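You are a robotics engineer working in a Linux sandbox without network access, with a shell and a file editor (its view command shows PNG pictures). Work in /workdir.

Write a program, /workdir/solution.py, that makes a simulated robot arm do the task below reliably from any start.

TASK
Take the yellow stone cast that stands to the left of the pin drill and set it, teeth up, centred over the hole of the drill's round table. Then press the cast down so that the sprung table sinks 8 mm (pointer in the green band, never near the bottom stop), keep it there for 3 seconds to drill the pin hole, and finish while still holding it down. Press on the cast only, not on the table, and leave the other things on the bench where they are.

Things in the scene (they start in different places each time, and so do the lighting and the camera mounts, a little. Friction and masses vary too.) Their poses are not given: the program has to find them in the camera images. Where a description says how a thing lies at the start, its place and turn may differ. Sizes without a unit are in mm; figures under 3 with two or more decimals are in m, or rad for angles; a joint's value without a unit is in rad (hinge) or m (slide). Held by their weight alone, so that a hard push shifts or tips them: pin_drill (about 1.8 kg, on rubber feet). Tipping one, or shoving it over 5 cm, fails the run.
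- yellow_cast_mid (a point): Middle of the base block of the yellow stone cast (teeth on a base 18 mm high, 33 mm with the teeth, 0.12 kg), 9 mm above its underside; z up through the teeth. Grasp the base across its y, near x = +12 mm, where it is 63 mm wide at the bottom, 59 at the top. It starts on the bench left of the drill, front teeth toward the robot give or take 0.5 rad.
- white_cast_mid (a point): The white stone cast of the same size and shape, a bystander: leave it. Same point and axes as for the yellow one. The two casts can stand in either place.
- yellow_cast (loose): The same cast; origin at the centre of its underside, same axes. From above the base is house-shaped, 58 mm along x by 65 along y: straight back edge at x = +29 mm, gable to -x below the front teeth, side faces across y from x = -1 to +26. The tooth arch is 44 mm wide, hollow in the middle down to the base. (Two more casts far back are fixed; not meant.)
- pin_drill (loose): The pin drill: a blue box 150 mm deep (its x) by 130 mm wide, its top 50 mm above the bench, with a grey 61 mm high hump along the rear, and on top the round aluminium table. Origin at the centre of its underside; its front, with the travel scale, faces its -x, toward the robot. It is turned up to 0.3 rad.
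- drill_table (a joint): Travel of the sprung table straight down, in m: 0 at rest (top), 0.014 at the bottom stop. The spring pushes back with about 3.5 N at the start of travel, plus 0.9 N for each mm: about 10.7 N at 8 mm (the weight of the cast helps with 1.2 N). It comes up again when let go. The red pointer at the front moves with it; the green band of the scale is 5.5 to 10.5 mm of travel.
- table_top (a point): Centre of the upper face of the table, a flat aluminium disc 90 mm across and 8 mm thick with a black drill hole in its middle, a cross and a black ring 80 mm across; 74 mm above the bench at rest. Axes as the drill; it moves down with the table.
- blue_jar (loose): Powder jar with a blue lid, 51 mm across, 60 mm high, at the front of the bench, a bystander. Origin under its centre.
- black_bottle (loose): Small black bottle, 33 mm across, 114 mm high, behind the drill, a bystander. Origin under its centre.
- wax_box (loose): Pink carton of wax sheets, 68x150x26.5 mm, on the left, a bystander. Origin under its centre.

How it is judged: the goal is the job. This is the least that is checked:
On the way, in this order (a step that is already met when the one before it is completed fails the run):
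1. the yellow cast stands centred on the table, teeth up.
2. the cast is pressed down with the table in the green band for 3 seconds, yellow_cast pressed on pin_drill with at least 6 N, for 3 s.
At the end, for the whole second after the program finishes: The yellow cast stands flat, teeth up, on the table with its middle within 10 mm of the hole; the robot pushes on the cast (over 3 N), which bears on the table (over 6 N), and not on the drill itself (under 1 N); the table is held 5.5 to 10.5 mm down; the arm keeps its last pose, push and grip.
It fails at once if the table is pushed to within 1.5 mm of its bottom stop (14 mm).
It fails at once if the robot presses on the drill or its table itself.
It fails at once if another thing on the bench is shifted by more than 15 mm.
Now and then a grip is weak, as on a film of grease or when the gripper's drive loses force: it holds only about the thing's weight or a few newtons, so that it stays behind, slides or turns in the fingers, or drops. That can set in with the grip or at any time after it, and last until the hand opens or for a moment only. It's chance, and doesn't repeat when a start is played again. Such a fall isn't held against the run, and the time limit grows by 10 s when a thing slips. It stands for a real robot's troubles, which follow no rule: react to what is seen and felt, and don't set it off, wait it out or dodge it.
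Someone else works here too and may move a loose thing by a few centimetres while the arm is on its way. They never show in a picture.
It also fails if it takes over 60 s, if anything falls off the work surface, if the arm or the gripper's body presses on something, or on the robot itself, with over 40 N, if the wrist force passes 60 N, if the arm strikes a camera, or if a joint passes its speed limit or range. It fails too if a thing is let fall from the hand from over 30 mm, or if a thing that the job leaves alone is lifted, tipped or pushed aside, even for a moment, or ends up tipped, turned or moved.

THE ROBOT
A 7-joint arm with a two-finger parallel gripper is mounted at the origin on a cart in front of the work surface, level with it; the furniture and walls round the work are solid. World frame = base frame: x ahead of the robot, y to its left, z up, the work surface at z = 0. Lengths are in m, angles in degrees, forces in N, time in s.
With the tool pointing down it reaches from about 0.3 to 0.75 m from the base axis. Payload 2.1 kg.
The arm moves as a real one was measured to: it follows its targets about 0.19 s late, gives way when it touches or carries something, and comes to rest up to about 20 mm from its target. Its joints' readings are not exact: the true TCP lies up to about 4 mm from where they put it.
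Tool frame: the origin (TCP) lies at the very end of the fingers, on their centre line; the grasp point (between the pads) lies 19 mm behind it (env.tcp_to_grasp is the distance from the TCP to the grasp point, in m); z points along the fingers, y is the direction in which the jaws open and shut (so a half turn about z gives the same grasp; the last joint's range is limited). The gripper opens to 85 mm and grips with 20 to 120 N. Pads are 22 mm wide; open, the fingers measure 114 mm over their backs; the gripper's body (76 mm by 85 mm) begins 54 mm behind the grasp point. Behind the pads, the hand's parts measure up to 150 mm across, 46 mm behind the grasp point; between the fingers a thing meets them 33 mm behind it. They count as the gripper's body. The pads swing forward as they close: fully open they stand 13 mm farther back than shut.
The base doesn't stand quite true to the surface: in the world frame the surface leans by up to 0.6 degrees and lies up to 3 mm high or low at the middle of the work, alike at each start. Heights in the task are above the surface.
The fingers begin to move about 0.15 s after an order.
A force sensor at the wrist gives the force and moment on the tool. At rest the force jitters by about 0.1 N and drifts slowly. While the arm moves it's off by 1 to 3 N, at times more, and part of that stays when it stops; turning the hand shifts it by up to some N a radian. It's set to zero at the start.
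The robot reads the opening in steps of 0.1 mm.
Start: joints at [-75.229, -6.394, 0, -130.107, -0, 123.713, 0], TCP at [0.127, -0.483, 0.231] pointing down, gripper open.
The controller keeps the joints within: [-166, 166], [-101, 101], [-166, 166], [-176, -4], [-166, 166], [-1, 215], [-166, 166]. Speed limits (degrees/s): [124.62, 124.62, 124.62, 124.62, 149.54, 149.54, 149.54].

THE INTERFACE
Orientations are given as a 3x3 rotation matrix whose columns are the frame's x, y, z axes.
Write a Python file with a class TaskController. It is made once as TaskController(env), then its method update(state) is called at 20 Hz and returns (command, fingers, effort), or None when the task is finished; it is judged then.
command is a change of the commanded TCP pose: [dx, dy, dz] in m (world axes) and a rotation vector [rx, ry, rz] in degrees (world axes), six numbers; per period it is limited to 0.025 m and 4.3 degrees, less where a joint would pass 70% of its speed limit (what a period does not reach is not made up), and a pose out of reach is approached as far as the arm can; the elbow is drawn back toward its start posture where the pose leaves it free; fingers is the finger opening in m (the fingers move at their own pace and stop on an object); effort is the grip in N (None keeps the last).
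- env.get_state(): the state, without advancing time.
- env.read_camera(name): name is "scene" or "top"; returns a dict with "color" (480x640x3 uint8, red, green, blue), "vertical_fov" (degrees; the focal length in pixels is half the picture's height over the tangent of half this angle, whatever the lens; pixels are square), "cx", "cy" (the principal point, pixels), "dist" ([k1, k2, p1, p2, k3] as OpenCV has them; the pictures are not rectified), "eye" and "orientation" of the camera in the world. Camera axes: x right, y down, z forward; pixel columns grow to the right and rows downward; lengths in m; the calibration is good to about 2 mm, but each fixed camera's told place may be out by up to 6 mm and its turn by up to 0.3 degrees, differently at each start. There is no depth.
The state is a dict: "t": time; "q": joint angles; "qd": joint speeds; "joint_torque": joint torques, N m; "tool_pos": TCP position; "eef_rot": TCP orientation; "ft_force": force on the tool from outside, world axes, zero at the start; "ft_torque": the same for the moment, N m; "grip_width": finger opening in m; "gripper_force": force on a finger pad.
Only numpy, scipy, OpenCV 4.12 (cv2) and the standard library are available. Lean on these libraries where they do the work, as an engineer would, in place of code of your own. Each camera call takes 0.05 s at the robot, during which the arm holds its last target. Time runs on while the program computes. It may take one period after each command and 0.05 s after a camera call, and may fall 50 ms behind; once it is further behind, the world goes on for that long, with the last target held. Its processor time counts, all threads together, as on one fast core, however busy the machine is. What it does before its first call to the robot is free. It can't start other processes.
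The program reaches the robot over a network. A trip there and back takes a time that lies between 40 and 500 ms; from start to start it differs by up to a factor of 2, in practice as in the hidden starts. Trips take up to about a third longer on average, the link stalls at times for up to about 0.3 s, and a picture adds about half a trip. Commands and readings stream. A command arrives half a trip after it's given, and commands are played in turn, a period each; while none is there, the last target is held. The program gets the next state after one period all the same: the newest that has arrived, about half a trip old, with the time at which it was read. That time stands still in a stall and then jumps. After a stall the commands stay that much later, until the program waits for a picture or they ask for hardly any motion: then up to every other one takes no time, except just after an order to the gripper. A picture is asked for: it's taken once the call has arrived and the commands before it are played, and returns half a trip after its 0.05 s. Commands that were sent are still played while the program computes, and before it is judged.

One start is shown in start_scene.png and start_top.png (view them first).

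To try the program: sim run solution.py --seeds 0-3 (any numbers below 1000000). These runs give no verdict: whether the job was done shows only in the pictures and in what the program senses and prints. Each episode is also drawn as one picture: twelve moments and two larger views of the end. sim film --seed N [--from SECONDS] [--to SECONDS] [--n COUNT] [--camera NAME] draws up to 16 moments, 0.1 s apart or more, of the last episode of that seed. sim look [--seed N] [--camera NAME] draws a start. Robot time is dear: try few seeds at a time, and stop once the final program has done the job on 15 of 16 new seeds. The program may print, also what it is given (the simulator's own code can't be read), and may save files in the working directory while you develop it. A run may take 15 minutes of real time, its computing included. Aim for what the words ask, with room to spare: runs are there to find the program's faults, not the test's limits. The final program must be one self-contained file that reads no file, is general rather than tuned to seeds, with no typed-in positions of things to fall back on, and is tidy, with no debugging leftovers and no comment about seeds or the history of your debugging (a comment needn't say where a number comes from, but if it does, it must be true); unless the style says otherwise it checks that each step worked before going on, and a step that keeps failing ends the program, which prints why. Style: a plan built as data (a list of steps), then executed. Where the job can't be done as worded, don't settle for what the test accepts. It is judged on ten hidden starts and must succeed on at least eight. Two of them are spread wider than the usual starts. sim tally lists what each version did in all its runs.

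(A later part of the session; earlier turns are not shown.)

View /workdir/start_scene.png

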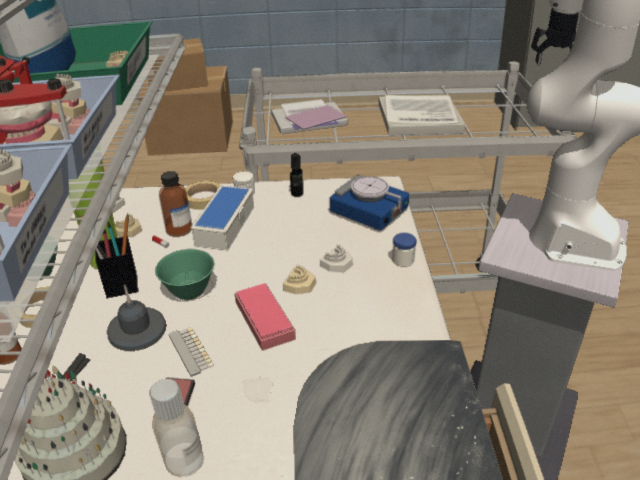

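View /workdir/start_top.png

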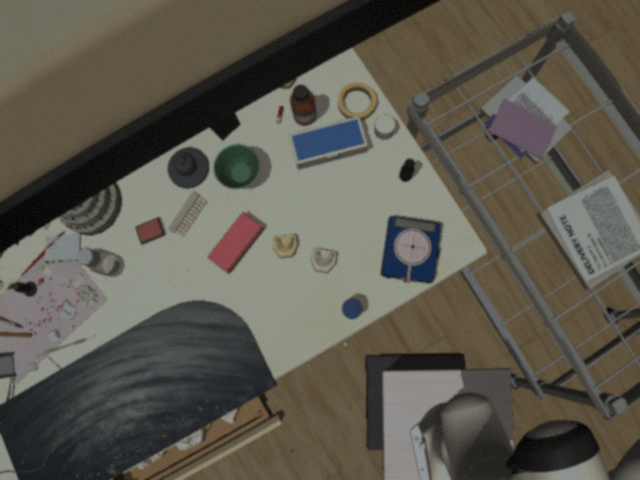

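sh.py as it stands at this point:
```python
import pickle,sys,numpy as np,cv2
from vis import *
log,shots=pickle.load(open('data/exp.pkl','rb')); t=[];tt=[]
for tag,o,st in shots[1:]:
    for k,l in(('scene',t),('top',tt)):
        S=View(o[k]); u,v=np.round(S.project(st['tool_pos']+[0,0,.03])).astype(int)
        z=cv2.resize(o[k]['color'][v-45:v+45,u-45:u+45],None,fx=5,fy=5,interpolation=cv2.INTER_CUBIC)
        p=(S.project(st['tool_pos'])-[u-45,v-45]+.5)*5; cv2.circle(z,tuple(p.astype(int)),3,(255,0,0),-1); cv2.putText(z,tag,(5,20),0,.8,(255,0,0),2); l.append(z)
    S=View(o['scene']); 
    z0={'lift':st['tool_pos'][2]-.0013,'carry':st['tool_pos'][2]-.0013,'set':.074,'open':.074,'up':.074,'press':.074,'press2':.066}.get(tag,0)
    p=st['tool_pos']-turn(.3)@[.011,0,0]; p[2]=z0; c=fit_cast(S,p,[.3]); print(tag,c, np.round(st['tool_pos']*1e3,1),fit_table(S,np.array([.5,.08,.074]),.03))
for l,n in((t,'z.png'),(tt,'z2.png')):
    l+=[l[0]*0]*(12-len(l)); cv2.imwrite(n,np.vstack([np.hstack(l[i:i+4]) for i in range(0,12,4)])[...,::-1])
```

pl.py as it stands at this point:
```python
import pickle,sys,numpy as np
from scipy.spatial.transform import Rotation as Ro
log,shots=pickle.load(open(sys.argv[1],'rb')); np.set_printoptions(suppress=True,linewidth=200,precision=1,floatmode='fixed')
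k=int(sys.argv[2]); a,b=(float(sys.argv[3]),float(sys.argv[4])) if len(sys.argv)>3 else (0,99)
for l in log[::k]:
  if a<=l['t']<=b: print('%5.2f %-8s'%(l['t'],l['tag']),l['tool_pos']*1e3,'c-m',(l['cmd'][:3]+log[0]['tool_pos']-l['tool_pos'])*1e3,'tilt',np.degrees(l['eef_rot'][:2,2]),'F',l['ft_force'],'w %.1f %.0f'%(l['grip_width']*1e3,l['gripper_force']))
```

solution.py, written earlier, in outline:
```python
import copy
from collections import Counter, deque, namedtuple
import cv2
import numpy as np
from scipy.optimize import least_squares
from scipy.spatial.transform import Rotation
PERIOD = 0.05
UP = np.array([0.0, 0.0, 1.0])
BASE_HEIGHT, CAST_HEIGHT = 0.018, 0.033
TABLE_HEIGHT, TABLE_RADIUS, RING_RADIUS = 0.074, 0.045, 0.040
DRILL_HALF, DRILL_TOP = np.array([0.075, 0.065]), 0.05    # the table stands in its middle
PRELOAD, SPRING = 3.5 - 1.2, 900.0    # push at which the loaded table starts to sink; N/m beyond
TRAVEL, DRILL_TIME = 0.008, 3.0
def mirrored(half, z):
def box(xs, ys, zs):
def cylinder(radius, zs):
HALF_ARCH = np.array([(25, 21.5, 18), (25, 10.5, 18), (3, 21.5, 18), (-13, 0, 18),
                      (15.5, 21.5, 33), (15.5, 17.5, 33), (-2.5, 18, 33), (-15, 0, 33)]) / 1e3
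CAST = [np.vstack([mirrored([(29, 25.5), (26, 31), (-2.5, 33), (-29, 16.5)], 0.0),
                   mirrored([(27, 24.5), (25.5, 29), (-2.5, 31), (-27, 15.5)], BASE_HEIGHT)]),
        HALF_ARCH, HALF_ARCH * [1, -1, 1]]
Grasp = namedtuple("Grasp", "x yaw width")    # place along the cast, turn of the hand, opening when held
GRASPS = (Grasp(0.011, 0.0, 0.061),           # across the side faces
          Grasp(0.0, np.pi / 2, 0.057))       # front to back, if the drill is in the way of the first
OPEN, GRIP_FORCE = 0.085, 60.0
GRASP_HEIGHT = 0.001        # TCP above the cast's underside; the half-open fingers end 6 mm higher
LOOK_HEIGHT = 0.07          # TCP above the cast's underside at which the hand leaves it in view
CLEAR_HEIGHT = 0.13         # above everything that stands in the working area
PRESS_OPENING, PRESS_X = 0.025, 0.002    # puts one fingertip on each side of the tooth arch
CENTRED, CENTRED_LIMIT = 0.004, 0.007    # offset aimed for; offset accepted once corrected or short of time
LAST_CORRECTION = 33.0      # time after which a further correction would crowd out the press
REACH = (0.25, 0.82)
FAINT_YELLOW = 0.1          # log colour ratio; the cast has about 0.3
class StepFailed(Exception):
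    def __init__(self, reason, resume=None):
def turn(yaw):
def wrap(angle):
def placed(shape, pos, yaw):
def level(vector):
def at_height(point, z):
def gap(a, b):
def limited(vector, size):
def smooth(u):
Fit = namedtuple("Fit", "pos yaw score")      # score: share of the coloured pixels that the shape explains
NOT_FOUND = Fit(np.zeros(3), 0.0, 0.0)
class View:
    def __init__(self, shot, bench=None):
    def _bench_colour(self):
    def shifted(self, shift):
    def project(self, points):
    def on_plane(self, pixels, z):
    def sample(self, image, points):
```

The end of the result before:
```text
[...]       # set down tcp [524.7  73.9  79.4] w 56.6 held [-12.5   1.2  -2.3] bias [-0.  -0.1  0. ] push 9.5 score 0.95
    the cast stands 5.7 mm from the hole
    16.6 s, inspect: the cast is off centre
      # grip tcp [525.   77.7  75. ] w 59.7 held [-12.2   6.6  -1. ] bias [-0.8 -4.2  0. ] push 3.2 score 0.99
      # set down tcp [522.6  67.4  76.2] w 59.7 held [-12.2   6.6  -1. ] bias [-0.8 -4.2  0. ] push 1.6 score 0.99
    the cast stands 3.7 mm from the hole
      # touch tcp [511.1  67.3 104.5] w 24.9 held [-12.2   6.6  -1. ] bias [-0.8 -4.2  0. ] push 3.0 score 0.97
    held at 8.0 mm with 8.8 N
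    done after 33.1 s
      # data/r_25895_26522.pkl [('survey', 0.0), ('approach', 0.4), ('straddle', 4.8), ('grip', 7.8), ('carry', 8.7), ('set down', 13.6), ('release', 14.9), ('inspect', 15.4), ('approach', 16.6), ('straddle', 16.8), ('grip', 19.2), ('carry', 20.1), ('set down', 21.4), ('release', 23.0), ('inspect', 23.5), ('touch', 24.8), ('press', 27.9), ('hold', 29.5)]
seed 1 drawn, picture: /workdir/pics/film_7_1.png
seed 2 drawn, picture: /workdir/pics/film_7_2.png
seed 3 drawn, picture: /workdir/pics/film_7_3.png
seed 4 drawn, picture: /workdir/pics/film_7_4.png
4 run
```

```bash
cd /workdir; cat > sh.py <<'E'
import pickle,sys,numpy as np,cv2
from solution import *
rows=[]
for f in sys.argv[1:]:
    log,shots=pickle.load(open(f,'rb')); t=[]
    for tag,k,o,st in shots[2:]:
        if k!='scene': continue
        S=View(o); u,v=np.round(S.project(st['tool_pos']-[0,0,.01])).astype(int); u=np.clip(u,40,600);v=np.clip(v,40,440)
        z=cv2.resize(o['color'][v-40:v+40,u-40:u+40],None,fx=4,fy=4,interpolation=cv2.INTER_CUBIC)
        cv2.putText(z,'%s %.1f'%(tag,st['t']),(5,20),0,.7,(255,0,0),2); t.append(z)
    t+=[t[0]*0]*(-len(t)%6); rows+=[np.hstack(t[i:i+6]) for i in range(0,len(t),6)]
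cv2.imwrite('z.png',np.vstack(rows)[...,::-1])
E
python3 sh.py data/r_25678_26701.pkl data/r_24315_25944.pkl data/r_25839_25902.pkl data/r_25895_26522.pkl; python3 pl.py data/r_25895_26522.pkl 2 6 16; echo;  python3 pl.py data/r_25678_26701.pkl 2 3.5 19
```

View /workdir/z.png

```text
 6.01 straddle [508.7 356.1  36.9] c-m [ 17.6  50.1 -15.7] tilt [ 0.0 -0.1] F [ 0.8 -0.3  0.1] w 84.9 0
 6.12 straddle [508.0 354.9  34.8] c-m [ 18.1  51.0 -17.6] tilt [ 0.0 -0.0] F [ 0.7 -0.0 -0.3] w 84.9 0
 6.22 straddle [507.0 353.4  32.2] c-m [ 19.0  52.5 -19.0] tilt [ 0.1 -0.0] F [1.3 0.3 0.2] w 84.9 0
 6.31 straddle [506.2 352.3  29.3] c-m [ 20.0  53.9 -20.1] tilt [ 0.1 -0.1] F [ 0.4 -0.6  0.1] w 84.9 0
 6.40 straddle [505.5 351.5  25.9] c-m [ 21.0  54.9 -20.7] tilt [ 0.1 -0.1] F [ 1.0 -0.6  0.5] w 84.9 0
 6.50 straddle [505.0 351.2  21.9] c-m [ 21.8  55.6 -20.7] tilt [ 0.0 -0.1] F [ 0.4  0.5 -0.2] w 84.9 0
 6.61 straddle [504.6 351.2  17.4] c-m [ 22.5  55.8 -18.8] tilt [ 0.0 -0.0] F [ 0.7 -0.0  0.1] w 84.9 0
 6.71 straddle [504.3 351.1  13.2] c-m [ 23.2  56.1 -16.1] tilt [-0.0 -0.0] F [ 0.9 -0.2 -0.1] w 84.9 0
 6.81 straddle [503.9 351.1   9.2] c-m [ 24.1  56.4 -12.9] tilt [-0.0 -0.0] F [ 0.1  0.6 -0.6] w 84.9 0
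 6.91 straddle [503.6 350.9   5.5] c-m [25.0 56.9 -9.7] tilt [-0.0  0.0] F [1.4 0.4 0.1] w 84.9 0
 7.01 straddle [503.3 350.8   2.9] c-m [25.9 57.4 -7.1] tilt [-0.1 -0.0] F [ 1.3 -0.1  0.0] w 84.9 0
 7.11 straddle [503.2 350.7   1.4] c-m [26.5 57.9 -5.4] tilt [-0.1 -0.0] F [ 0.5 -0.1 -0.2] w 84.9 0
 7.21 straddle [503.2 350.6   0.8] c-m [27.0 58.3 -4.8] tilt [-0.1 -0.0] F [ 0.9 -0.3  0.1] w 84.9 0
 7.31 straddle [503.4 350.7   0.7] c-m [27.5 58.6 -4.6] tilt [-0.0  0.0] F [ 1.2 -0.1  0.3] w 84.9 0
 7.40 straddle [503.4 350.7   0.6] c-m [27.9 58.8 -4.5] tilt [-0.0  0.0] F [ 1.0 -0.0  0.2] w 84.9 0
 7.51 straddle [503.6 350.8   0.6] c-m [28.2 59.0 -4.4] tilt [-0.0  0.0] F [ 0.9 -0.0  0.1] w 84.9 0
 7.61 straddle [504.0 351.1   0.9] c-m [28.2 59.0 -4.6] tilt [0.0 0.0] F [0.8 0.1 0.2] w 84.9 0
 7.70 straddle [504.5 351.4   1.2] c-m [27.9 58.9 -5.0] tilt [0.1 0.0] F [ 1.1  0.1 -0.1] w 84.9 0
 7.80 grip     [505.1 351.7   1.5] c-m [27.4 58.6 -5.5] tilt [0.1 0.1] F [ 1.2  0.0 -0.4] w 84.9 0
 7.91 grip     [505.6 352.1   1.8] c-m [26.9 58.2 -5.7] tilt [0.1 0.1] F [ 1.1  0.5 -0.2] w 84.9 0
 8.01 grip     [506.0 352.3   1.8] c-m [26.5 58.0 -5.7] tilt [0.2 0.1] F [ 0.9  0.4 -0.1] w 84.9 0
 8.11 grip     [506.2 352.5   1.6] c-m [26.3 57.8 -5.6] tilt [0.2 0.1] F [ 0.9  0.3 -0.4] w 82.6 0
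 8.20 grip     [506.3 352.6   1.5] c-m [26.2 57.7 -5.4] tilt [0.2 0.1] F [ 1.1  0.2 -0.3] w 70.6 0
 8.31 grip     [507.3 353.5   3.4] c-m [25.1 56.8 -7.3] tilt [0.3 0.2] F [1.4 0.7 1.1] w 59.7 64
 8.40 grip     [507.7 354.0   3.2] c-m [24.8 56.3 -7.2] tilt [0.3 0.2] F [ 0.0  0.3 -1.3] w 59.7 64
 8.76 carry    [507.5 353.8   2.3] c-m [25.0 56.5 -1.9] tilt [0.3 0.2] F [-0.7 -0.7  3.7] w 59.7 65
 8.87 carry    [507.5 353.8   2.3] c-m [24.9 56.5  9.3] tilt [0.3 0.2] F [-0.7 -0.7  3.6] w 59.7 65
 8.94 carry    [507.6 353.8   2.3] c-m [24.9 56.5 25.0] tilt [0.3 0.2] F [-0.6 -0.6  3.0] w 59.7 65
 9.05 carry    [507.8 354.0   2.5] c-m [24.5 56.2 42.3] tilt [0.3 0.2] F [ 0.0 -0.0 -1.1] w 59.7 64
 9.16 carry    [509.6 355.3   4.3] c-m [22.2 54.5 57.4] tilt [0.4 0.4] F [ 0.4 -0.0 -1.6] w 59.7 64
 9.26 carry    [512.2 357.1  11.1] c-m [18.2 51.8 64.5] tilt [0.6 0.6] F [ 1.3 -0.8 -2.6] w 59.7 64
 9.35 carry    [514.2 358.2  23.1] c-m [14.6 49.6 60.5] tilt [0.7 0.6] F [ 0.9  0.3 -1.0] w 59.7 64
 9.46 carry    [515.7 359.0  42.6] c-m [12.3 44.3 45.4] tilt [0.8 0.6] F [ 1.1  0.1 -0.3] w 59.7 64
 9.56 carry    [515.9 359.0  61.2] c-m [12.6 36.3 30.5] tilt [0.8 0.5] F [ 1.4 -0.9  0.6] w 59.7 64
 9.64 carry    [515.6 358.9  73.9] c-m [13.4 28.4 17.9] tilt [0.8 0.5] F [1.9 0.3 1.0] w 59.7 64
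 9.77 carry    [515.1 357.5  84.8] c-m [14.2 21.8  6.0] tilt [0.8 0.4] F [0.3 0.7 0.2] w 59.7 64
 9.84 carry    [515.4 354.1  87.5] c-m [14.2 17.1  2.6] tilt [0.6 0.2] F [ 0.8  0.2 -0.2] w 59.7 64
 9.96 carry    [516.5 345.9  88.2] c-m [13.5 17.4  2.6] tilt [ 0.5 -0.0] F [ 0.2 -0.9 -0.7] w 59.7 64
10.06 carry    [516.8 337.5  86.8] c-m [13.5 17.8  4.8] tilt [ 0.2 -0.3] F [-0.1 -0.2 -1.6] w 59.7 64
10.15 carry    [516.6 329.7  85.1] c-m [14.1 17.6  7.3] tilt [-0.1 -0.6] F [-0.1  0.1 -1.1] w 59.7 64
10.26 carry    [516.4 320.4  84.2] c-m [14.6 18.9  9.0] tilt [-0.4 -0.7] F [ 1.0  0.7 -1.5] w 59.7 64
10.34 carry    [516.6 313.4  84.4] c-m [14.8 17.9  9.5] tilt [-0.6 -0.8] F [ 0.6 -0.2 -2.1] w 59.7 64
10.46 carry    [516.6 303.5  85.7] c-m [15.1 19.8  8.5] tilt [-0.8 -0.8] F [ 0.4 -0.2 -1.3] w 59.7 64
10.54 carry    [516.4 296.3  87.0] c-m [15.7 19.0  7.1] tilt [-0.9 -0.8] F [-0.0 -0.0 -1.6] w 59.7 64
10.66 carry    [516.0 286.3  88.7] c-m [16.6 21.0  5.0] tilt [-1.1 -0.8] F [ 0.2 -0.2 -1.2] w 59.7 64
10.76 carry    [516.0 278.1  89.8] c-m [17.1 21.3  3.5] tilt [-1.0 -0.6] F [ 0.5 -0.7 -1.9] w 59.7 64
10.86 carry    [516.2 270.0  90.2] c-m [17.3 21.4  2.7] tilt [-0.9 -0.5] F [ 0.5  0.3 -1.3] w 59.7 64
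10.96 carry    [516.5 261.9  90.0] c-m [17.5 21.5  2.7] tilt [-0.7 -0.4] F [ 1.6 -0.0 -0.7] w 59.7 64
11.07 carry    [516.7 253.1  89.4] c-m [17.8 22.3  3.2] tilt [-0.6 -0.2] F [ 0.5  1.2 -0.2] w 59.7 64
11.14 carry    [516.8 247.0  88.9] c-m [18.2 20.5  3.7] tilt [-0.5 -0.2] F [ 1.1  0.3 -0.6] w 59.7 64
11.26 carry    [517.1 237.4  88.4] c-m [18.4 22.0  4.3] tilt [-0.4 -0.1] F [ 0.4  0.6 -1.0] w 59.7 64
11.35 carry    [517.4 230.0  88.2] c-m [18.7 21.5  4.5] tilt [-0.3 -0.1] F [-0.3  0.1 -1.8] w 59.7 64
11.44 carry    [517.8 222.6  88.1] c-m [18.8 20.9  4.6] tilt [-0.3 -0.0] F [ 0.6  0.9 -1.2] w 59.7 64
11.56 carry    [518.3 213.2  88.3] c-m [18.9 22.3  4.4] tilt [-0.2  0.0] F [ 0.1  0.3 -1.6] w 59.7 64
11.65 carry    [518.7 205.8  88.4] c-m [19.0 21.7  4.2] tilt [-0.2  0.0] F [ 1.3  0.6 -1.6] w 59.7 64
11.76 carry    [519.2 197.0  88.6] c-m [19.1 22.5  4.0] tilt [-0.1  0.0] F [ 1.1  1.2 -1.9] w 59.7 64
11.86 carry    [519.6 188.9  88.7] c-m [19.2 22.6  3.8] tilt [-0.1  0.0] F [ 0.2 -0.7 -0.9] w 59.7 64
11.96 carry    [520.1 180.9  88.7] c-m [19.3 22.7  3.7] tilt [-0.1  0.0] F [ 0.8 -0.3 -0.1] w 59.7 64
12.06 carry    [520.5 172.8  88.6] c-m [19.4 22.8  3.7] tilt [-0.1  0.1] F [ 0.1 -0.0 -1.1] w 59.7 64
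12.16 carry    [521.0 164.7  88.6] c-m [19.5 22.9  3.7] tilt [-0.1  0.1] F [ 0.3  0.5 -0.4] w 59.7 64
12.26 carry    [521.5 156.7  88.5] c-m [19.7 23.0  3.7] tilt [-0.1  0.1] F [ 1.0  1.4 -1.2] w 59.7 64
12.30 carry    [521.7 153.3  88.5] c-m [20.1 18.4  3.7] tilt [-0.1  0.1] F [-0.3 -0.2 -2.0] w 59.7 64
12.46 carry    [522.5 140.5  88.5] c-m [19.9 23.1  3.7] tilt [-0.1  0.1] F [ 0.7  0.0 -1.5] w 59.7 64
12.54 carry    [522.9 134.5  88.5] c-m [20.1 21.2  3.7] tilt [-0.1  0.1] F [ 1.0 -1.0 -1.4] w 59.7 64
12.64 carry    [523.2 129.0  88.5] c-m [20.5 18.7  3.5] tilt [-0.1  0.1] F [ 0.6  0.4 -0.8] w 59.7 64
12.76 carry    [523.6 122.1  88.5] c-m [20.9 17.6  3.5] tilt [-0.1  0.1] F [ 0.1  0.7 -0.9] w 59.7 64
12.85 carry    [524.0 115.4  88.5] c-m [21.1 16.4  3.5] tilt [-0.1  0.1] F [ 0.4  0.4 -1.4] w 59.7 64
12.97 carry    [524.9 105.6  88.4] c-m [20.7 21.4  3.5] tilt [-0.1  0.1] F [ 0.5  0.3 -0.4] w 59.7 64
13.06 carry    [525.5  97.8  88.4] c-m [20.4 26.2  3.5] tilt [-0.1  0.1] F [ 0.1 -0.0 -1.0] w 59.7 64
13.16 carry    [526.2  89.4  88.4] c-m [19.9 33.0  3.5] tilt [-0.1  0.1] F [ 1.2 -0.5 -2.2] w 59.7 64
13.25 carry    [526.8  82.2  88.4] c-m [19.4 40.0  3.5] tilt [-0.1  0.1] F [ 0.6  0.4 -1.3] w 59.7 64
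13.64 set down [527.7  69.4  88.5] c-m [18.5 54.6  1.4] tilt [-0.1  0.1] F [ 0.6  0.2 -1.2] w 59.7 64
13.75 set down [527.7  69.4  88.4] c-m [18.5 55.7 -0.5] tilt [-0.0  0.1] F [ 0.7  0.1 -1.3] w 59.7 64
13.84 set down [527.7  69.4  88.4] c-m [18.5 56.3 -2.5] tilt [-0.0  0.1] F [ 0.9  0.2 -1.1] w 59.7 64
13.95 set down [527.5  69.3  88.0] c-m [18.7 56.9 -4.1] tilt [0.0 0.1] F [ 0.8  0.2 -1.2] w 59.7 64
14.04 set down [527.1  69.5  87.4] c-m [19.2 57.7 -5.3] tilt [0.1 0.1] F [ 1.0  0.6 -0.9] w 59.7 64
14.14 set down [526.5  70.0  86.5] c-m [20.3 57.9 -6.2] tilt [0.1 0.1] F [ 1.1  0.4 -1.0] w 59.7 64
14.26 set down [525.6  71.0  85.5] c-m [21.7 57.2 -6.8] tilt [0.1 0.1] F [ 0.9  0.0 -1.4] w 59.7 64
14.33 set down [525.0  71.8  84.9] c-m [22.9 56.6 -7.8] tilt [0.2 0.1] F [ 0.2 -0.1 -1.6] w 59.7 64
14.43 set down [524.5  72.7  84.3] c-m [24.1 55.7 -8.7] tilt [0.2 0.2] F [ 0.9 -0.2 -0.9] w 59.7 64
14.55 set down [524.1  73.7  83.5] c-m [25.2 54.7 -9.2] tilt [0.2 0.2] F [ 0.7  0.2 -0.8] w 59.7 64
14.64 set down [524.2  74.0  82.5] c-m [25.7 54.2 -9.5] tilt [0.2 0.2] F [ 0.7  0.2 -0.8] w 59.7 64
14.75 set down [524.1  74.2  80.8] c-m [26.5 54.0 -9.0] tilt [0.2 0.2] F [ 0.9 -0.1 -1.3] w 59.7 64
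14.86 set down [524.1  74.0  79.0] c-m [26.9 54.1 -4.0] tilt [0.1 0.2] F [-1.4  0.0  9.7] w 59.0 53
14.95 release  [525.3  74.0  80.0] c-m [25.7 54.2 -5.1] tilt [0.3 0.2] F [-1.3 -0.4  6.7] w 56.4 62
15.05 release  [525.9  74.0  80.6] c-m [25.0 54.1 -5.7] tilt [0.4 0.2] F [-1.1 -0.7  6.2] w 56.4 62
15.12 release  [526.2  74.0  80.8] c-m [24.8 54.1 -5.9] tilt [0.4 0.2] F [-1.0 -0.4  5.7] w 56.4 62
15.25 release  [526.7  74.1  81.0] c-m [24.3 54.0 -6.1] tilt [0.5 0.3] F [ 0.9 -0.3  0.1] w 65.9 0
15.35 release  [526.5  74.0  80.6] c-m [24.5 54.1 -5.7] tilt [0.4 0.3] F [ 1.0 -0.6 -0.1] w 79.5 0
15.45 inspect  [526.4  74.0  80.4] c-m [24.3 54.1 -1.0] tilt [0.4 0.3] F [ 0.6 -0.1  0.3] w 84.9 0
15.55 inspect  [526.4  74.0  80.3] c-m [23.7 54.1 10.1] tilt [0.4 0.3] F [ 0.6 -0.2  0.1] w 84.9 0
15.64 inspect  [526.4  74.1  80.3] c-m [22.8 54.1 23.9] tilt [0.4 0.3] F [ 0.7 -0.1  0.3] w 84.9 0
15.74 inspect  [526.4  74.2  80.4] c-m [22.0 54.0 36.7] tilt [0.4 0.3] F [ 0.4 -0.3 -0.2] w 84.9 0
15.85 inspect  [528.1  74.6  82.2] c-m [19.2 53.4 43.0] tilt [0.6 0.4] F [ 0.2 -0.6 -0.4] w 84.9 0
15.94 inspect  [530.2  75.3  88.1] c-m [15.6 52.3 41.7] tilt [0.9 0.5] F [ 0.9 -0.0 -1.5] w 84.9 0
15.98 inspect  [530.8  75.6  92.2] c-m [13.4 51.6 43.2] tilt [0.9 0.5] F [ 0.1 -0.8 -1.6] w 84.9 0

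 3.60 approach [468.1 289.0 131.6] c-m [ 22.0  72.4 -46.9] tilt [ 0.2 -0.3] F [ 0.4  0.4 -0.7] w 84.9 0
 3.69 approach [466.9 295.5 122.9] c-m [ 22.8  70.9 -47.3] tilt [ 0.4 -0.4] F [-0.7  0.4 -0.6] w 84.9 0
 3.80 approach [465.1 304.0 109.8] c-m [ 24.7  65.8 -39.5] tilt [ 0.4 -0.4] F [1.1 1.1 0.3] w 84.9 0
 3.90 approach [464.0 310.3  97.0] c-m [ 26.4  61.2 -29.5] tilt [ 0.2 -0.3] F [-1.0  1.3 -0.7] w 84.9 0
 3.99 approach [463.5 314.8  86.2] c-m [ 27.3  57.7 -20.4] tilt [-0.1 -0.1] F [-1.3  1.3 -0.7] w 84.9 0
 4.10 straddle [463.8 319.0  76.6] c-m [ 26.7  54.4 -15.0] tilt [-0.4  0.0] F [-0.1  1.4 -0.9] w 84.9 0
 4.40 straddle [467.6 323.6  68.6] c-m [ 22.0  50.6 -15.0] tilt [-0.2 -0.2] F [-0.1  1.3  0.1] w 84.9 0
 4.49 straddle [468.1 324.2  68.9] c-m [ 20.7  50.4 -22.0] tilt [-0.0 -0.2] F [0.1 1.3 0.3] w 84.9 0
 4.60 straddle [468.8 324.6  67.5] c-m [ 19.4  50.0 -24.3] tilt [ 0.1 -0.2] F [0.6 0.6 1.0] w 84.9 0
 4.70 straddle [469.1 325.3  63.0] c-m [ 18.2  49.3 -23.0] tilt [ 0.2 -0.2] F [ 0.9  0.1 -0.2] w 84.9 0
 4.80 straddle [468.6 326.1  56.2] c-m [ 17.9  48.7 -18.9] tilt [ 0.2 -0.1] F [0.4 1.0 0.6] w 84.9 0
 4.89 straddle [467.9 326.2  50.2] c-m [ 18.1  48.5 -14.2] tilt [ 0.1 -0.2] F [ 0.5  0.7 -0.4] w 84.9 0
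 4.99 straddle [467.5 326.1  45.1] c-m [ 18.1  48.6 -11.1] tilt [ 0.1 -0.3] F [-0.1  0.5  0.4] w 84.9 0
 5.10 straddle [467.6 325.9  41.7] c-m [ 17.5  48.9 -11.6] tilt [ 0.2 -0.4] F [ 0.3  1.4 -0.2] w 84.9 0
 5.20 straddle [467.8 325.9  40.0] c-m [ 16.6  49.1 -14.0] tilt [ 0.3 -0.5] F [0.1 1.2 0.3] w 84.9 0
 5.29 straddle [468.0 326.2  39.0] c-m [ 15.6  48.7 -17.0] tilt [ 0.4 -0.5] F [0.0 0.9 0.3] w 84.9 0
 5.40 straddle [468.1 326.7  36.7] c-m [ 15.0  48.0 -18.7] tilt [ 0.4 -0.4] F [0.0 0.6 0.1] w 84.9 0
 5.49 straddle [467.7 327.2  33.6] c-m [ 14.8  47.3 -19.6] tilt [ 0.4 -0.3] F [0.4 1.0 0.3] w 84.9 0
 5.59 straddle [467.2 327.5  29.4] c-m [ 14.9  46.7 -19.4] tilt [ 0.3 -0.3] F [ 0.4  1.5 -0.1] w 84.9 0
 5.70 straddle [466.6 327.5  24.6] c-m [ 15.3  46.4 -18.6] tilt [ 0.2 -0.2] F [-0.2  0.8 -0.4] w 84.9 0
 5.80 straddle [466.2 327.5  20.3] c-m [ 15.5  46.2 -17.9] tilt [ 0.1 -0.2] F [ 0.5  0.9 -0.1] w 84.9 0
 5.90 straddle [465.8 327.4  16.2] c-m [ 15.7  46.1 -16.0] tilt [ 0.1 -0.2] F [-0.4  1.4 -0.1] w 84.9 0
 5.99 straddle [465.5 327.3  12.6] c-m [ 15.8  46.0 -13.8] tilt [ 0.1 -0.1] F [-0.9  0.4  0.2] w 84.9 0
 6.10 straddle [465.1 327.3   8.5] c-m [ 16.2  45.9 -10.6] tilt [ 0.1 -0.1] F [0.2 1.3 0.1] w 84.9 0
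 6.20 straddle [464.8 327.2   5.5] c-m [16.6 45.8 -8.1] tilt [ 0.0 -0.1] F [-0.3  1.5  0.1] w 84.9 0
 6.30 straddle [464.6 327.1   3.5] c-m [16.9 45.8 -6.4] tilt [ 0.0 -0.1] F [ 0.1  1.1 -0.4] w 84.9 0
 6.40 straddle [464.6 326.9   2.5] c-m [16.8 45.9 -5.5] tilt [-0.0 -0.1] F [-0.1  1.4  0.2] w 84.9 0
 6.50 grip     [464.8 326.7   2.1] c-m [16.6 46.0 -5.1] tilt [-0.0 -0.0] F [ 0.2  0.8 -0.2] w 84.9 0
 6.59 grip     [465.0 326.7   1.9] c-m [16.5 46.1 -4.9] tilt [-0.0 -0.0] F [ 0.2  1.1 -0.1] w 84.9 0
 6.70 grip     [465.1 326.6   1.8] c-m [16.4 46.1 -4.7] tilt [-0.0  0.0] F [0.1 0.8 0.1] w 84.4 0
 6.79 grip     [465.3 326.3   1.6] c-m [16.1 46.4 -4.5] tilt [ 0.0 -0.0] F [-0.2  0.1  0.7] w 72.7 0
 6.90 grip     [466.1 326.2   2.8] c-m [15.4 46.6 -5.8] tilt [0.1 0.0] F [1.2 1.3 0.7] w 59.6 64
 6.99 grip     [466.0 326.8   3.2] c-m [15.5 45.9 -6.2] tilt [0.1 0.1] F [ 0.6  1.1 -1.2] w 59.6 64
 7.27 carry    [465.4 326.7   2.2] c-m [16.0 46.1 -0.9] tilt [0.0 0.0] F [-0.1 -0.0  5.4] w 59.6 65
 7.38 carry    [465.4 326.7   2.2] c-m [16.0 46.1 10.4] tilt [0.1 0.0] F [-0.3 -0.0  5.4] w 59.6 65
 7.47 carry    [465.5 326.7   2.3] c-m [16.0 46.0 26.0] tilt [0.0 0.0] F [0.3 0.3 3.3] w 59.6 64
 7.58 carry    [465.6 326.9   2.7] c-m [15.9 45.8 43.2] tilt [0.0 0.1] F [ 0.0  0.4 -1.0] w 59.6 64
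 7.68 carry    [466.6 328.4   5.6] c-m [14.6 43.8 57.2] tilt [0.1 0.4] F [ 0.1 -0.5 -2.1] w 59.6 64
 7.78 carry    [468.6 330.4  14.2] c-m [11.5 40.7 62.4] tilt [0.4 0.7] F [-0.1 -0.2 -1.5] w 59.6 64
 7.88 carry    [470.0 331.1  27.6] c-m [ 8.9 38.9 57.1] tilt [0.6 0.8] F [ 0.2  1.6 -2.5] w 59.6 64
 7.98 carry    [471.2 331.3  47.6] c-m [ 6.7 34.3 40.4] tilt [0.7 0.7] F [-0.1  1.2  0.1] w 59.6 64
 8.07 carry    [471.5 331.0  62.8] c-m [ 5.4 26.6 28.5] tilt [0.8 0.6] F [-1.4  3.2 -0.8] w 59.6 64
 8.18 carry    [471.4 330.4  78.9] c-m [ 4.7 19.3 12.4] tilt [0.9 0.5] F [ 0.3  1.4 -0.6] w 59.6 64
 8.28 carry    [470.5 328.0  85.3] c-m [ 4.6 13.8  5.2] tilt [0.8 0.4] F [-0.6  1.8 -0.2] w 59.6 64
 8.38 carry    [469.6 321.7  87.5] c-m [ 4.5 12.1  2.8] tilt [0.6 0.2] F [0.1 1.2 0.6] w 59.6 64
 8.47 carry    [468.7 313.5  86.8] c-m [ 4.5 12.4  4.4] tilt [ 0.3 -0.0] F [ 0.6  1.4 -2.0] w 59.6 64
 8.57 carry    [467.2 304.7  85.0] c-m [ 5.1 13.2  7.4] tilt [-0.0 -0.3] F [ 1.0  1.3 -1.9] w 59.6 64
 8.68 carry    [465.3 295.8  83.6] c-m [ 6.0 14.2  9.6] tilt [-0.4 -0.6] F [ 0.4  1.0 -2.3] w 59.6 64
 8.78 carry    [463.8 288.0  83.8] c-m [ 6.7 14.0 10.2] tilt [-0.6 -0.7] F [ 0.9  1.2 -2.0] w 59.6 64
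 8.88 carry    [462.4 280.0  85.0] c-m [ 7.3 14.1  9.4] tilt [-0.7 -0.7] F [ 0.0  0.4 -1.6] w 59.6 64
 8.98 carry    [460.9 271.6  86.7] c-m [ 7.9 14.5  7.7] tilt [-0.9 -0.7] F [ 0.1  0.8 -1.6] w 59.6 64
 9.08 carry    [459.3 262.8  88.3] c-m [ 8.8 15.3  5.8] tilt [-1.0 -0.8] F [ 0.6  0.3 -1.5] w 59.6 64
 9.18 carry    [458.2 255.1  89.4] c-m [ 9.2 15.1  4.3] tilt [-1.0 -0.7] F [ 0.7  1.3 -1.1] w 59.6 64
 9.28 carry    [457.1 246.2  89.9] c-m [ 9.6 16.0  3.4] tilt [-0.9 -0.6] F [ 0.7  1.4 -1.0] w 59.6 64
 9.38 carry    [456.1 238.8  89.8] c-m [ 9.8 15.5  3.4] tilt [-0.7 -0.4] F [-0.4  0.2 -1.5] w 59.6 64
 9.48 carry    [455.0 230.0  89.2] c-m [10.2 16.3  3.8] tilt [-0.6 -0.3] F [ 0.2  1.3 -1.8] w 59.6 64
 9.58 carry    [454.0 221.8  88.6] c-m [10.6 16.5  4.4] tilt [-0.5 -0.2] F [ 0.0  2.2 -0.1] w 59.6 64
 9.68 carry    [453.1 213.7  88.3] c-m [10.9 16.7  4.8] tilt [-0.4 -0.1] F [ 0.9  0.5 -1.1] w 59.6 64
 9.78 carry    [452.3 205.6  88.2] c-m [11.0 16.8  4.9] tilt [-0.3 -0.1] F [-0.0  0.3 -0.3] w 59.6 64
 9.88 carry    [451.6 197.5  88.2] c-m [11.2 16.9  4.8] tilt [-0.3 -0.1] F [ 0.3  0.7 -1.3] w 59.6 64
 9.97 carry    [451.0 190.1  88.4] c-m [11.2 16.3  4.6] tilt [-0.2 -0.0] F [-0.1  1.1 -2.0] w 59.6 64
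10.07 carry    [450.3 182.0  88.5] c-m [11.4 16.4  4.4] tilt [-0.2 -0.0] F [ 1.2  1.0 -1.1] w 59.6 64
10.18 carry    [449.5 173.3  88.7] c-m [11.6 17.2  4.1] tilt [-0.2  0.0] F [ 0.5  1.6 -0.0] w 59.6 64
10.27 carry    [448.9 166.5  88.7] c-m [11.6 16.2  4.0] tilt [-0.1  0.0] F [ 1.1  0.2 -0.2] w 59.6 64
10.38 carry    [448.2 157.1  88.7] c-m [12.2 21.0  3.9] tilt [-0.1  0.0] F [ 0.8  0.7 -1.1] w 59.6 64
10.48 carry    [447.5 149.0  88.6] c-m [12.7 26.2  3.9] tilt [-0.1  0.0] F [ 1.4  0.7 -1.1] w 59.6 64
10.58 carry    [446.9 141.4  88.6] c-m [13.2 32.2  3.8] tilt [-0.1  0.0] F [ 0.6  1.3 -1.7] w 59.6 64
10.68 carry    [446.4 135.5  88.7] c-m [13.8 36.7  3.7] tilt [-0.1  0.0] F [-0.1 -0.2 -1.1] w 59.6 64
10.78 set down [445.9 132.1  88.8] c-m [14.5 39.0  2.4] tilt [-0.1  0.1] F [ 0.4  1.5 -1.5] w 59.6 64
11.06 set down [445.0 129.4  88.9] c-m [15.7 40.7  0.3] tilt [-0.0  0.1] F [ 0.3  1.1 -1.3] w 59.6 64
11.15 set down [445.0 129.2  88.8] c-m [16.0 40.1 -1.6] tilt [-0.0  0.1] F [ 0.6  1.2 -1.6] w 59.6 64
11.26 set down [445.0 128.7  88.4] c-m [16.2 40.4 -3.3] tilt [0.0 0.1] F [ 0.7  1.2 -1.2] w 59.6 64
11.35 set down [444.8 127.9  87.8] c-m [16.7 41.0 -4.6] tilt [0.1 0.1] F [ 0.7  1.5 -1.3] w 59.6 64
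11.46 set down [444.4 126.7  87.0] c-m [17.5 42.1 -5.6] tilt [0.2 0.1] F [ 0.6  0.8 -1.4] w 59.6 64
11.56 set down [444.0 125.9  86.2] c-m [18.4 43.0 -6.5] tilt [0.2 0.1] F [ 0.4  0.8 -1.2] w 59.6 64
11.66 set down [443.5 125.3  85.5] c-m [19.4 43.8 -7.5] tilt [0.2 0.2] F [ 0.3  0.5 -1.4] w 59.6 64
11.76 set down [443.3 125.0  84.9] c-m [20.3 44.4 -8.5] tilt [0.3 0.2] F [ 0.5  0.8 -1.3] w 59.6 64
11.86 set down [443.3 124.8  84.0] c-m [20.7 44.8 -9.0] tilt [0.3 0.2] F [-0.0  0.8 -0.9] w 59.6 64
11.96 set down [443.4 124.6  82.6] c-m [21.2 45.2 -8.9] tilt [0.3 0.1] F [ 0.7  0.6 -1.0] w 59.6 64
12.06 set down [443.4 124.4  80.8] c-m [21.8 45.7 -8.3] tilt [0.2 0.1] F [ 0.6  0.8 -1.2] w 59.6 64
12.16 set down [443.2 124.2  78.9] c-m [22.5 46.2 -7.7] tilt [0.2 0.1] F [ 0.5  1.0 -1.6] w 59.6 64
12.26 set down [443.1 124.1  77.2] c-m [23.2 46.7 -6.8] tilt [0.1 0.1] F [ 0.2  1.5 -0.7] w 59.6 64
12.36 set down [443.3 124.1  76.7] c-m [23.3 46.9 -3.7] tilt [0.1 0.1] F [-0.4  0.8  2.2] w 59.6 64
12.46 release  [443.3 124.1  76.7] c-m [23.3 46.9 -3.7] tilt [0.1 0.1] F [-0.7  0.7  2.2] w 59.6 64
12.54 release  [443.3 124.1  76.7] c-m [23.3 46.9 -3.7] tilt [0.1 0.1] F [-0.6  0.6  2.2] w 59.6 64
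12.66 release  [443.4 124.1  76.8] c-m [23.2 46.8 -3.8] tilt [0.2 0.1] F [ 0.3  1.0 -0.2] w 61.1 21
12.76 release  [443.6 124.2  76.8] c-m [23.1 46.8 -3.8] tilt [0.2 0.1] F [-0.1  1.0  0.7] w 74.7 0
12.86 inspect  [443.7 124.3  76.9] c-m [22.9 46.7 -2.7] tilt [0.2 0.1] F [0.0 1.0 0.4] w 84.8 0
12.96 inspect  [443.7 124.3  76.9] c-m [22.9 46.6  4.8] tilt [0.2 0.1] F [0.1 1.0 0.4] w 84.9 0
13.05 inspect  [443.7 124.3  76.9] c-m [22.8 46.6 16.9] tilt [0.2 0.1] F [-0.0  1.0  0.4] w 84.9 0
13.16 inspect  [444.5 124.5  77.4] c-m [21.9 46.2 30.1] tilt [0.3 0.1] F [-0.6  1.0  0.2] w 84.9 0
13.26 inspect  [447.4 125.4  79.5] c-m [17.9 45.0 40.0] tilt [0.6 0.2] F [ 0.9  1.7 -0.9] w 84.9 0
13.36 inspect  [450.5 126.4  85.4] c-m [12.7 43.4 41.7] tilt [0.8 0.3] F [ 0.7  1.1 -0.8] w 84.9 0
13.46 inspect  [452.3 127.2  95.9] c-m [ 8.8 41.9 34.3] tilt [0.8 0.4] F [ 0.2 -0.0 -0.0] w 84.9 0
13.56 inspect  [453.0 127.6 108.8] c-m [ 6.4 40.8 24.1] tilt [0.8 0.5] F [0.4 0.4 1.2] w 84.9 0
13.66 inspect  [452.1 127.5 120.0] c-m [ 5.9 40.2 14.3] tilt [0.9 0.6] F [1.5 0.7 0.8] w 84.9 0
13.76 inspect  [450.4 127.2 127.3] c-m [ 6.5 40.0  6.7] tilt [0.8 0.6] F [0.8 0.9 0.7] w 84.9 0
14.03 touch    [446.8 126.4 132.7] c-m [ 6.2 41.2 -2.6] tilt [0.3 0.5] F [ 0.2  0.8 -0.2] w 84.9 0
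14.12 touch    [446.3 126.3 132.6] c-m [ 3.7 41.4 -5.0] tilt [0.2 0.5] F [ 0.3  1.1 -0.0] w 84.9 0
14.22 touch    [445.9 126.3 132.3] c-m [ 2.4 41.5 -6.3] tilt [0.2 0.5] F [0.5 1.1 0.7] w 82.6 0
14.32 touch    [443.8 126.0 130.8] c-m [ 3.7 41.9 -5.6] tilt [-0.1  0.4] F [-0.1  1.2  0.6] w 69.3 0
14.43 touch    [440.5 125.5 128.3] c-m [ 6.2 42.7 -4.2] tilt [-0.4  0.3] F [ 0.4  1.0 -0.2] w 54.9 0
14.53 touch    [437.7 125.2 126.1] c-m [ 8.8 43.4 -2.7] tilt [-0.7  0.2] F [-0.2  1.4 -0.2] w 39.6 0
14.62 touch    [435.8 125.3 124.8] c-m [10.7 43.6 -1.5] tilt [-0.9  0.2] F [0.6 1.5 0.1] w 25.5 0
14.72 touch    [434.3 125.6 123.9] c-m [12.1 43.2 -0.6] tilt [-1.0  0.1] F [0.3 0.9 0.2] w 24.9 0
14.82 touch    [433.3 126.1 123.2] c-m [13.2 42.7  0.0] tilt [-1.1  0.1] F [0.5 0.8 0.1] w 24.9 0
14.93 touch    [432.8 126.5 122.9] c-m [13.7 42.3  0.3] tilt [-1.1  0.1] F [0.1 1.0 0.0] w 24.9 0
15.03 touch    [432.7 126.6 122.9] c-m [14.3 42.3 -0.4] tilt [-1.1  0.1] F [0.3 0.8 0.1] w 24.9 0
15.11 touch    [432.7 126.5 122.9] c-m [14.9 42.5 -1.9] tilt [-1.1  0.1] F [0.2 0.8 0.1] w 24.9 0
15.22 touch    [432.7 126.3 122.9] c-m [15.3 42.8 -3.4] tilt [-1.1  0.1] F [ 0.2  0.9 -0.1] w 24.9 0
15.32 touch    [433.1 126.4 122.6] c-m [15.1 42.7 -4.6] tilt [-1.0  0.1] F [ 0.4  0.8 -0.3] w 24.9 0
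15.43 touch    [433.3 126.8 121.9] c-m [15.1 42.3 -5.4] tilt [-0.8  0.2] F [0.5 0.5 0.6] w 24.9 0
15.53 touch    [433.1 127.1 120.8] c-m [15.7 41.9 -5.8] tilt [-0.6  0.2] F [0.1 1.1 0.2] w 24.9 0
15.62 touch    [432.7 127.2 119.8] c-m [16.6 41.6 -6.3] tilt [-0.4  0.2] F [-0.1  0.8 -0.3] w 24.9 0
15.72 touch    [432.4 127.3 118.9] c-m [17.4 41.5 -6.9] tilt [-0.3  0.3] F [ 0.1  0.9 -0.4] w 24.9 0
15.82 touch    [432.2 127.2 118.3] c-m [18.0 41.5 -7.8] tilt [-0.2  0.3] F [ 0.1  0.9 -0.5] w 24.9 0
15.93 touch    [432.3 127.0 117.7] c-m [18.5 41.7 -8.7] tilt [-0.1  0.3] F [ 0.1  1.1 -0.2] w 24.9 0
16.02 touch    [432.3 126.7 117.2] c-m [19.0 42.1 -9.7] tilt [0.0 0.2] F [-0.1  0.8  0.0] w 24.9 0
16.12 touch    [432.2 126.4 116.7] c-m [ 19.6  42.5 -10.7] tilt [0.2 0.2] F [-0.3  0.6 -0.0] w 24.9 0
16.23 touch    [432.3 126.2 116.0] c-m [ 20.0  42.9 -11.5] tilt [0.2 0.1] F [-0.3  0.9  0.2] w 24.9 0
16.32 touch    [432.5 126.1 115.0] c-m [ 20.2  43.1 -12.0] tilt [0.2 0.1] F [0.4 1.3 0.4] w 24.9 0
16.42 touch    [432.6 126.1 113.5] c-m [ 20.5  43.2 -12.0] tilt [0.2 0.1] F [0.0 0.8 0.1] w 24.9 0
16.52 touch    [432.7 126.1 111.6] c-m [ 20.8  43.4 -11.6] tilt [0.2 0.0] F [-0.1  0.8 -0.3] w 24.9 0
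16.62 touch    [432.7 126.1 109.8] c-m [ 21.2  43.5 -11.3] tilt [0.1 0.0] F [0.2 1.0 0.3] w 24.9 0
16.72 touch    [432.7 126.1 108.2] c-m [ 21.6  43.7 -11.2] tilt [ 0.1 -0.0] F [-0.1  1.1  0.2] w 24.9 0
16.82 touch    [432.8 126.1 106.5] c-m [ 21.8  43.8 -11.0] tilt [ 0.1 -0.0] F [ 0.1  1.1 -0.3] w 24.9 0
16.93 touch    [433.0 126.1 105.1] c-m [ 22.0  43.9 -11.1] tilt [ 0.1 -0.0] F [-0.5  0.7  2.6] w 24.9 1
17.02 press    [433.0 126.1 104.8] c-m [ 22.0  43.9 -12.3] tilt [ 0.1 -0.0] F [-1.1  0.6  2.7] w 24.9 1
17.12 press    [433.1 126.1 104.8] c-m [ 21.6  43.8 -13.7] tilt [ 0.1 -0.0] F [-1.0  0.6  3.0] w 24.9 1
17.21 press    [433.4 126.2 104.4] c-m [ 21.2  43.7 -14.9] tilt [ 0.1 -0.0] F [-1.3  1.0  3.3] w 24.9 2
17.32 press    [433.6 126.2 103.5] c-m [ 20.9  43.7 -15.5] tilt [ 0.2 -0.0] F [-1.3  0.4  3.8] w 24.9 2
17.42 press    [433.8 126.3 102.8] c-m [ 20.6  43.6 -16.3] tilt [ 0.2 -0.0] F [-1.5  0.5  4.6] w 24.9 2
17.52 press    [433.9 126.3 102.1] c-m [ 20.2  43.5 -17.1] tilt [ 0.2 -0.0] F [-1.2  0.6  5.3] w 24.9 3
17.62 press    [434.1 126.3 101.4] c-m [ 19.8  43.4 -17.9] tilt [ 0.2 -0.0] F [-1.8  0.7  6.0] w 25.1 3
17.73 press    [434.2 126.4 100.8] c-m [ 19.5  43.3 -18.7] tilt [ 0.2 -0.0] F [-1.7  1.2  6.4] w 25.1 3
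17.82 press    [434.3 126.4 100.2] c-m [ 19.1  43.2 -19.1] tilt [ 0.2 -0.0] F [-2.0  0.8  6.8] w 25.1 3
17.92 press    [434.4 126.4  99.5] c-m [ 18.6  43.1 -19.2] tilt [ 0.2 -0.0] F [-1.8  0.9  7.7] w 25.1 4
18.02 press    [434.5 126.4  98.8] c-m [ 18.3  43.0 -18.9] tilt [ 0.2 -0.0] F [-2.2  0.8  8.1] w 25.1 4
18.12 press    [434.5 126.4  98.3] c-m [ 17.9  43.0 -18.7] tilt [ 0.2 -0.0] F [-2.1  0.6  8.7] w 25.1 4
18.23 press    [434.5 126.4  97.9] c-m [ 17.7  42.9 -18.5] tilt [ 0.2 -0.0] F [-2.4  0.4  9.2] w 25.1 4
18.32 hold     [434.5 126.4  97.7] c-m [ 17.5  42.9 -18.4] tilt [ 0.2 -0.0] F [-2.3  0.5  9.3] w 25.1 4
18.43 hold     [434.5 126.4  97.6] c-m [ 17.5  42.9 -18.3] tilt [ 0.2 -0.0] F [-2.4  0.5  9.4] w 25.1 5
18.52 hold     [434.5 126.4  97.6] c-m [ 17.5  42.9 -18.3] tilt [ 0.2 -0.0] F [-2.3  0.5  9.4] w 25.1 5
18.62 hold     [434.5 126.4  97.6] c-m [ 17.5  42.9 -18.3] tilt [ 0.2 -0.0] F [-2.3  0.4  9.2] w 25.1 5
18.73 hold     [434.5 126.4  97.6] c-m [ 17.5  42.9 -18.3] tilt [ 0.2 -0.0] F [-2.3  0.5  9.3] w 25.1 5
18.82 hold     [434.5 126.4  97.6] c-m [ 17.5  42.9 -18.3] tilt [ 0.2 -0.0] F [-2.3  0.4  9.3] w 25.1 5
18.93 hold     [434.5 126.4  97.6] c-m [ 17.5  42.9 -18.3] tilt [ 0.2 -0.0] F [-2.2  0.5  9.3] w 25.1 5
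```

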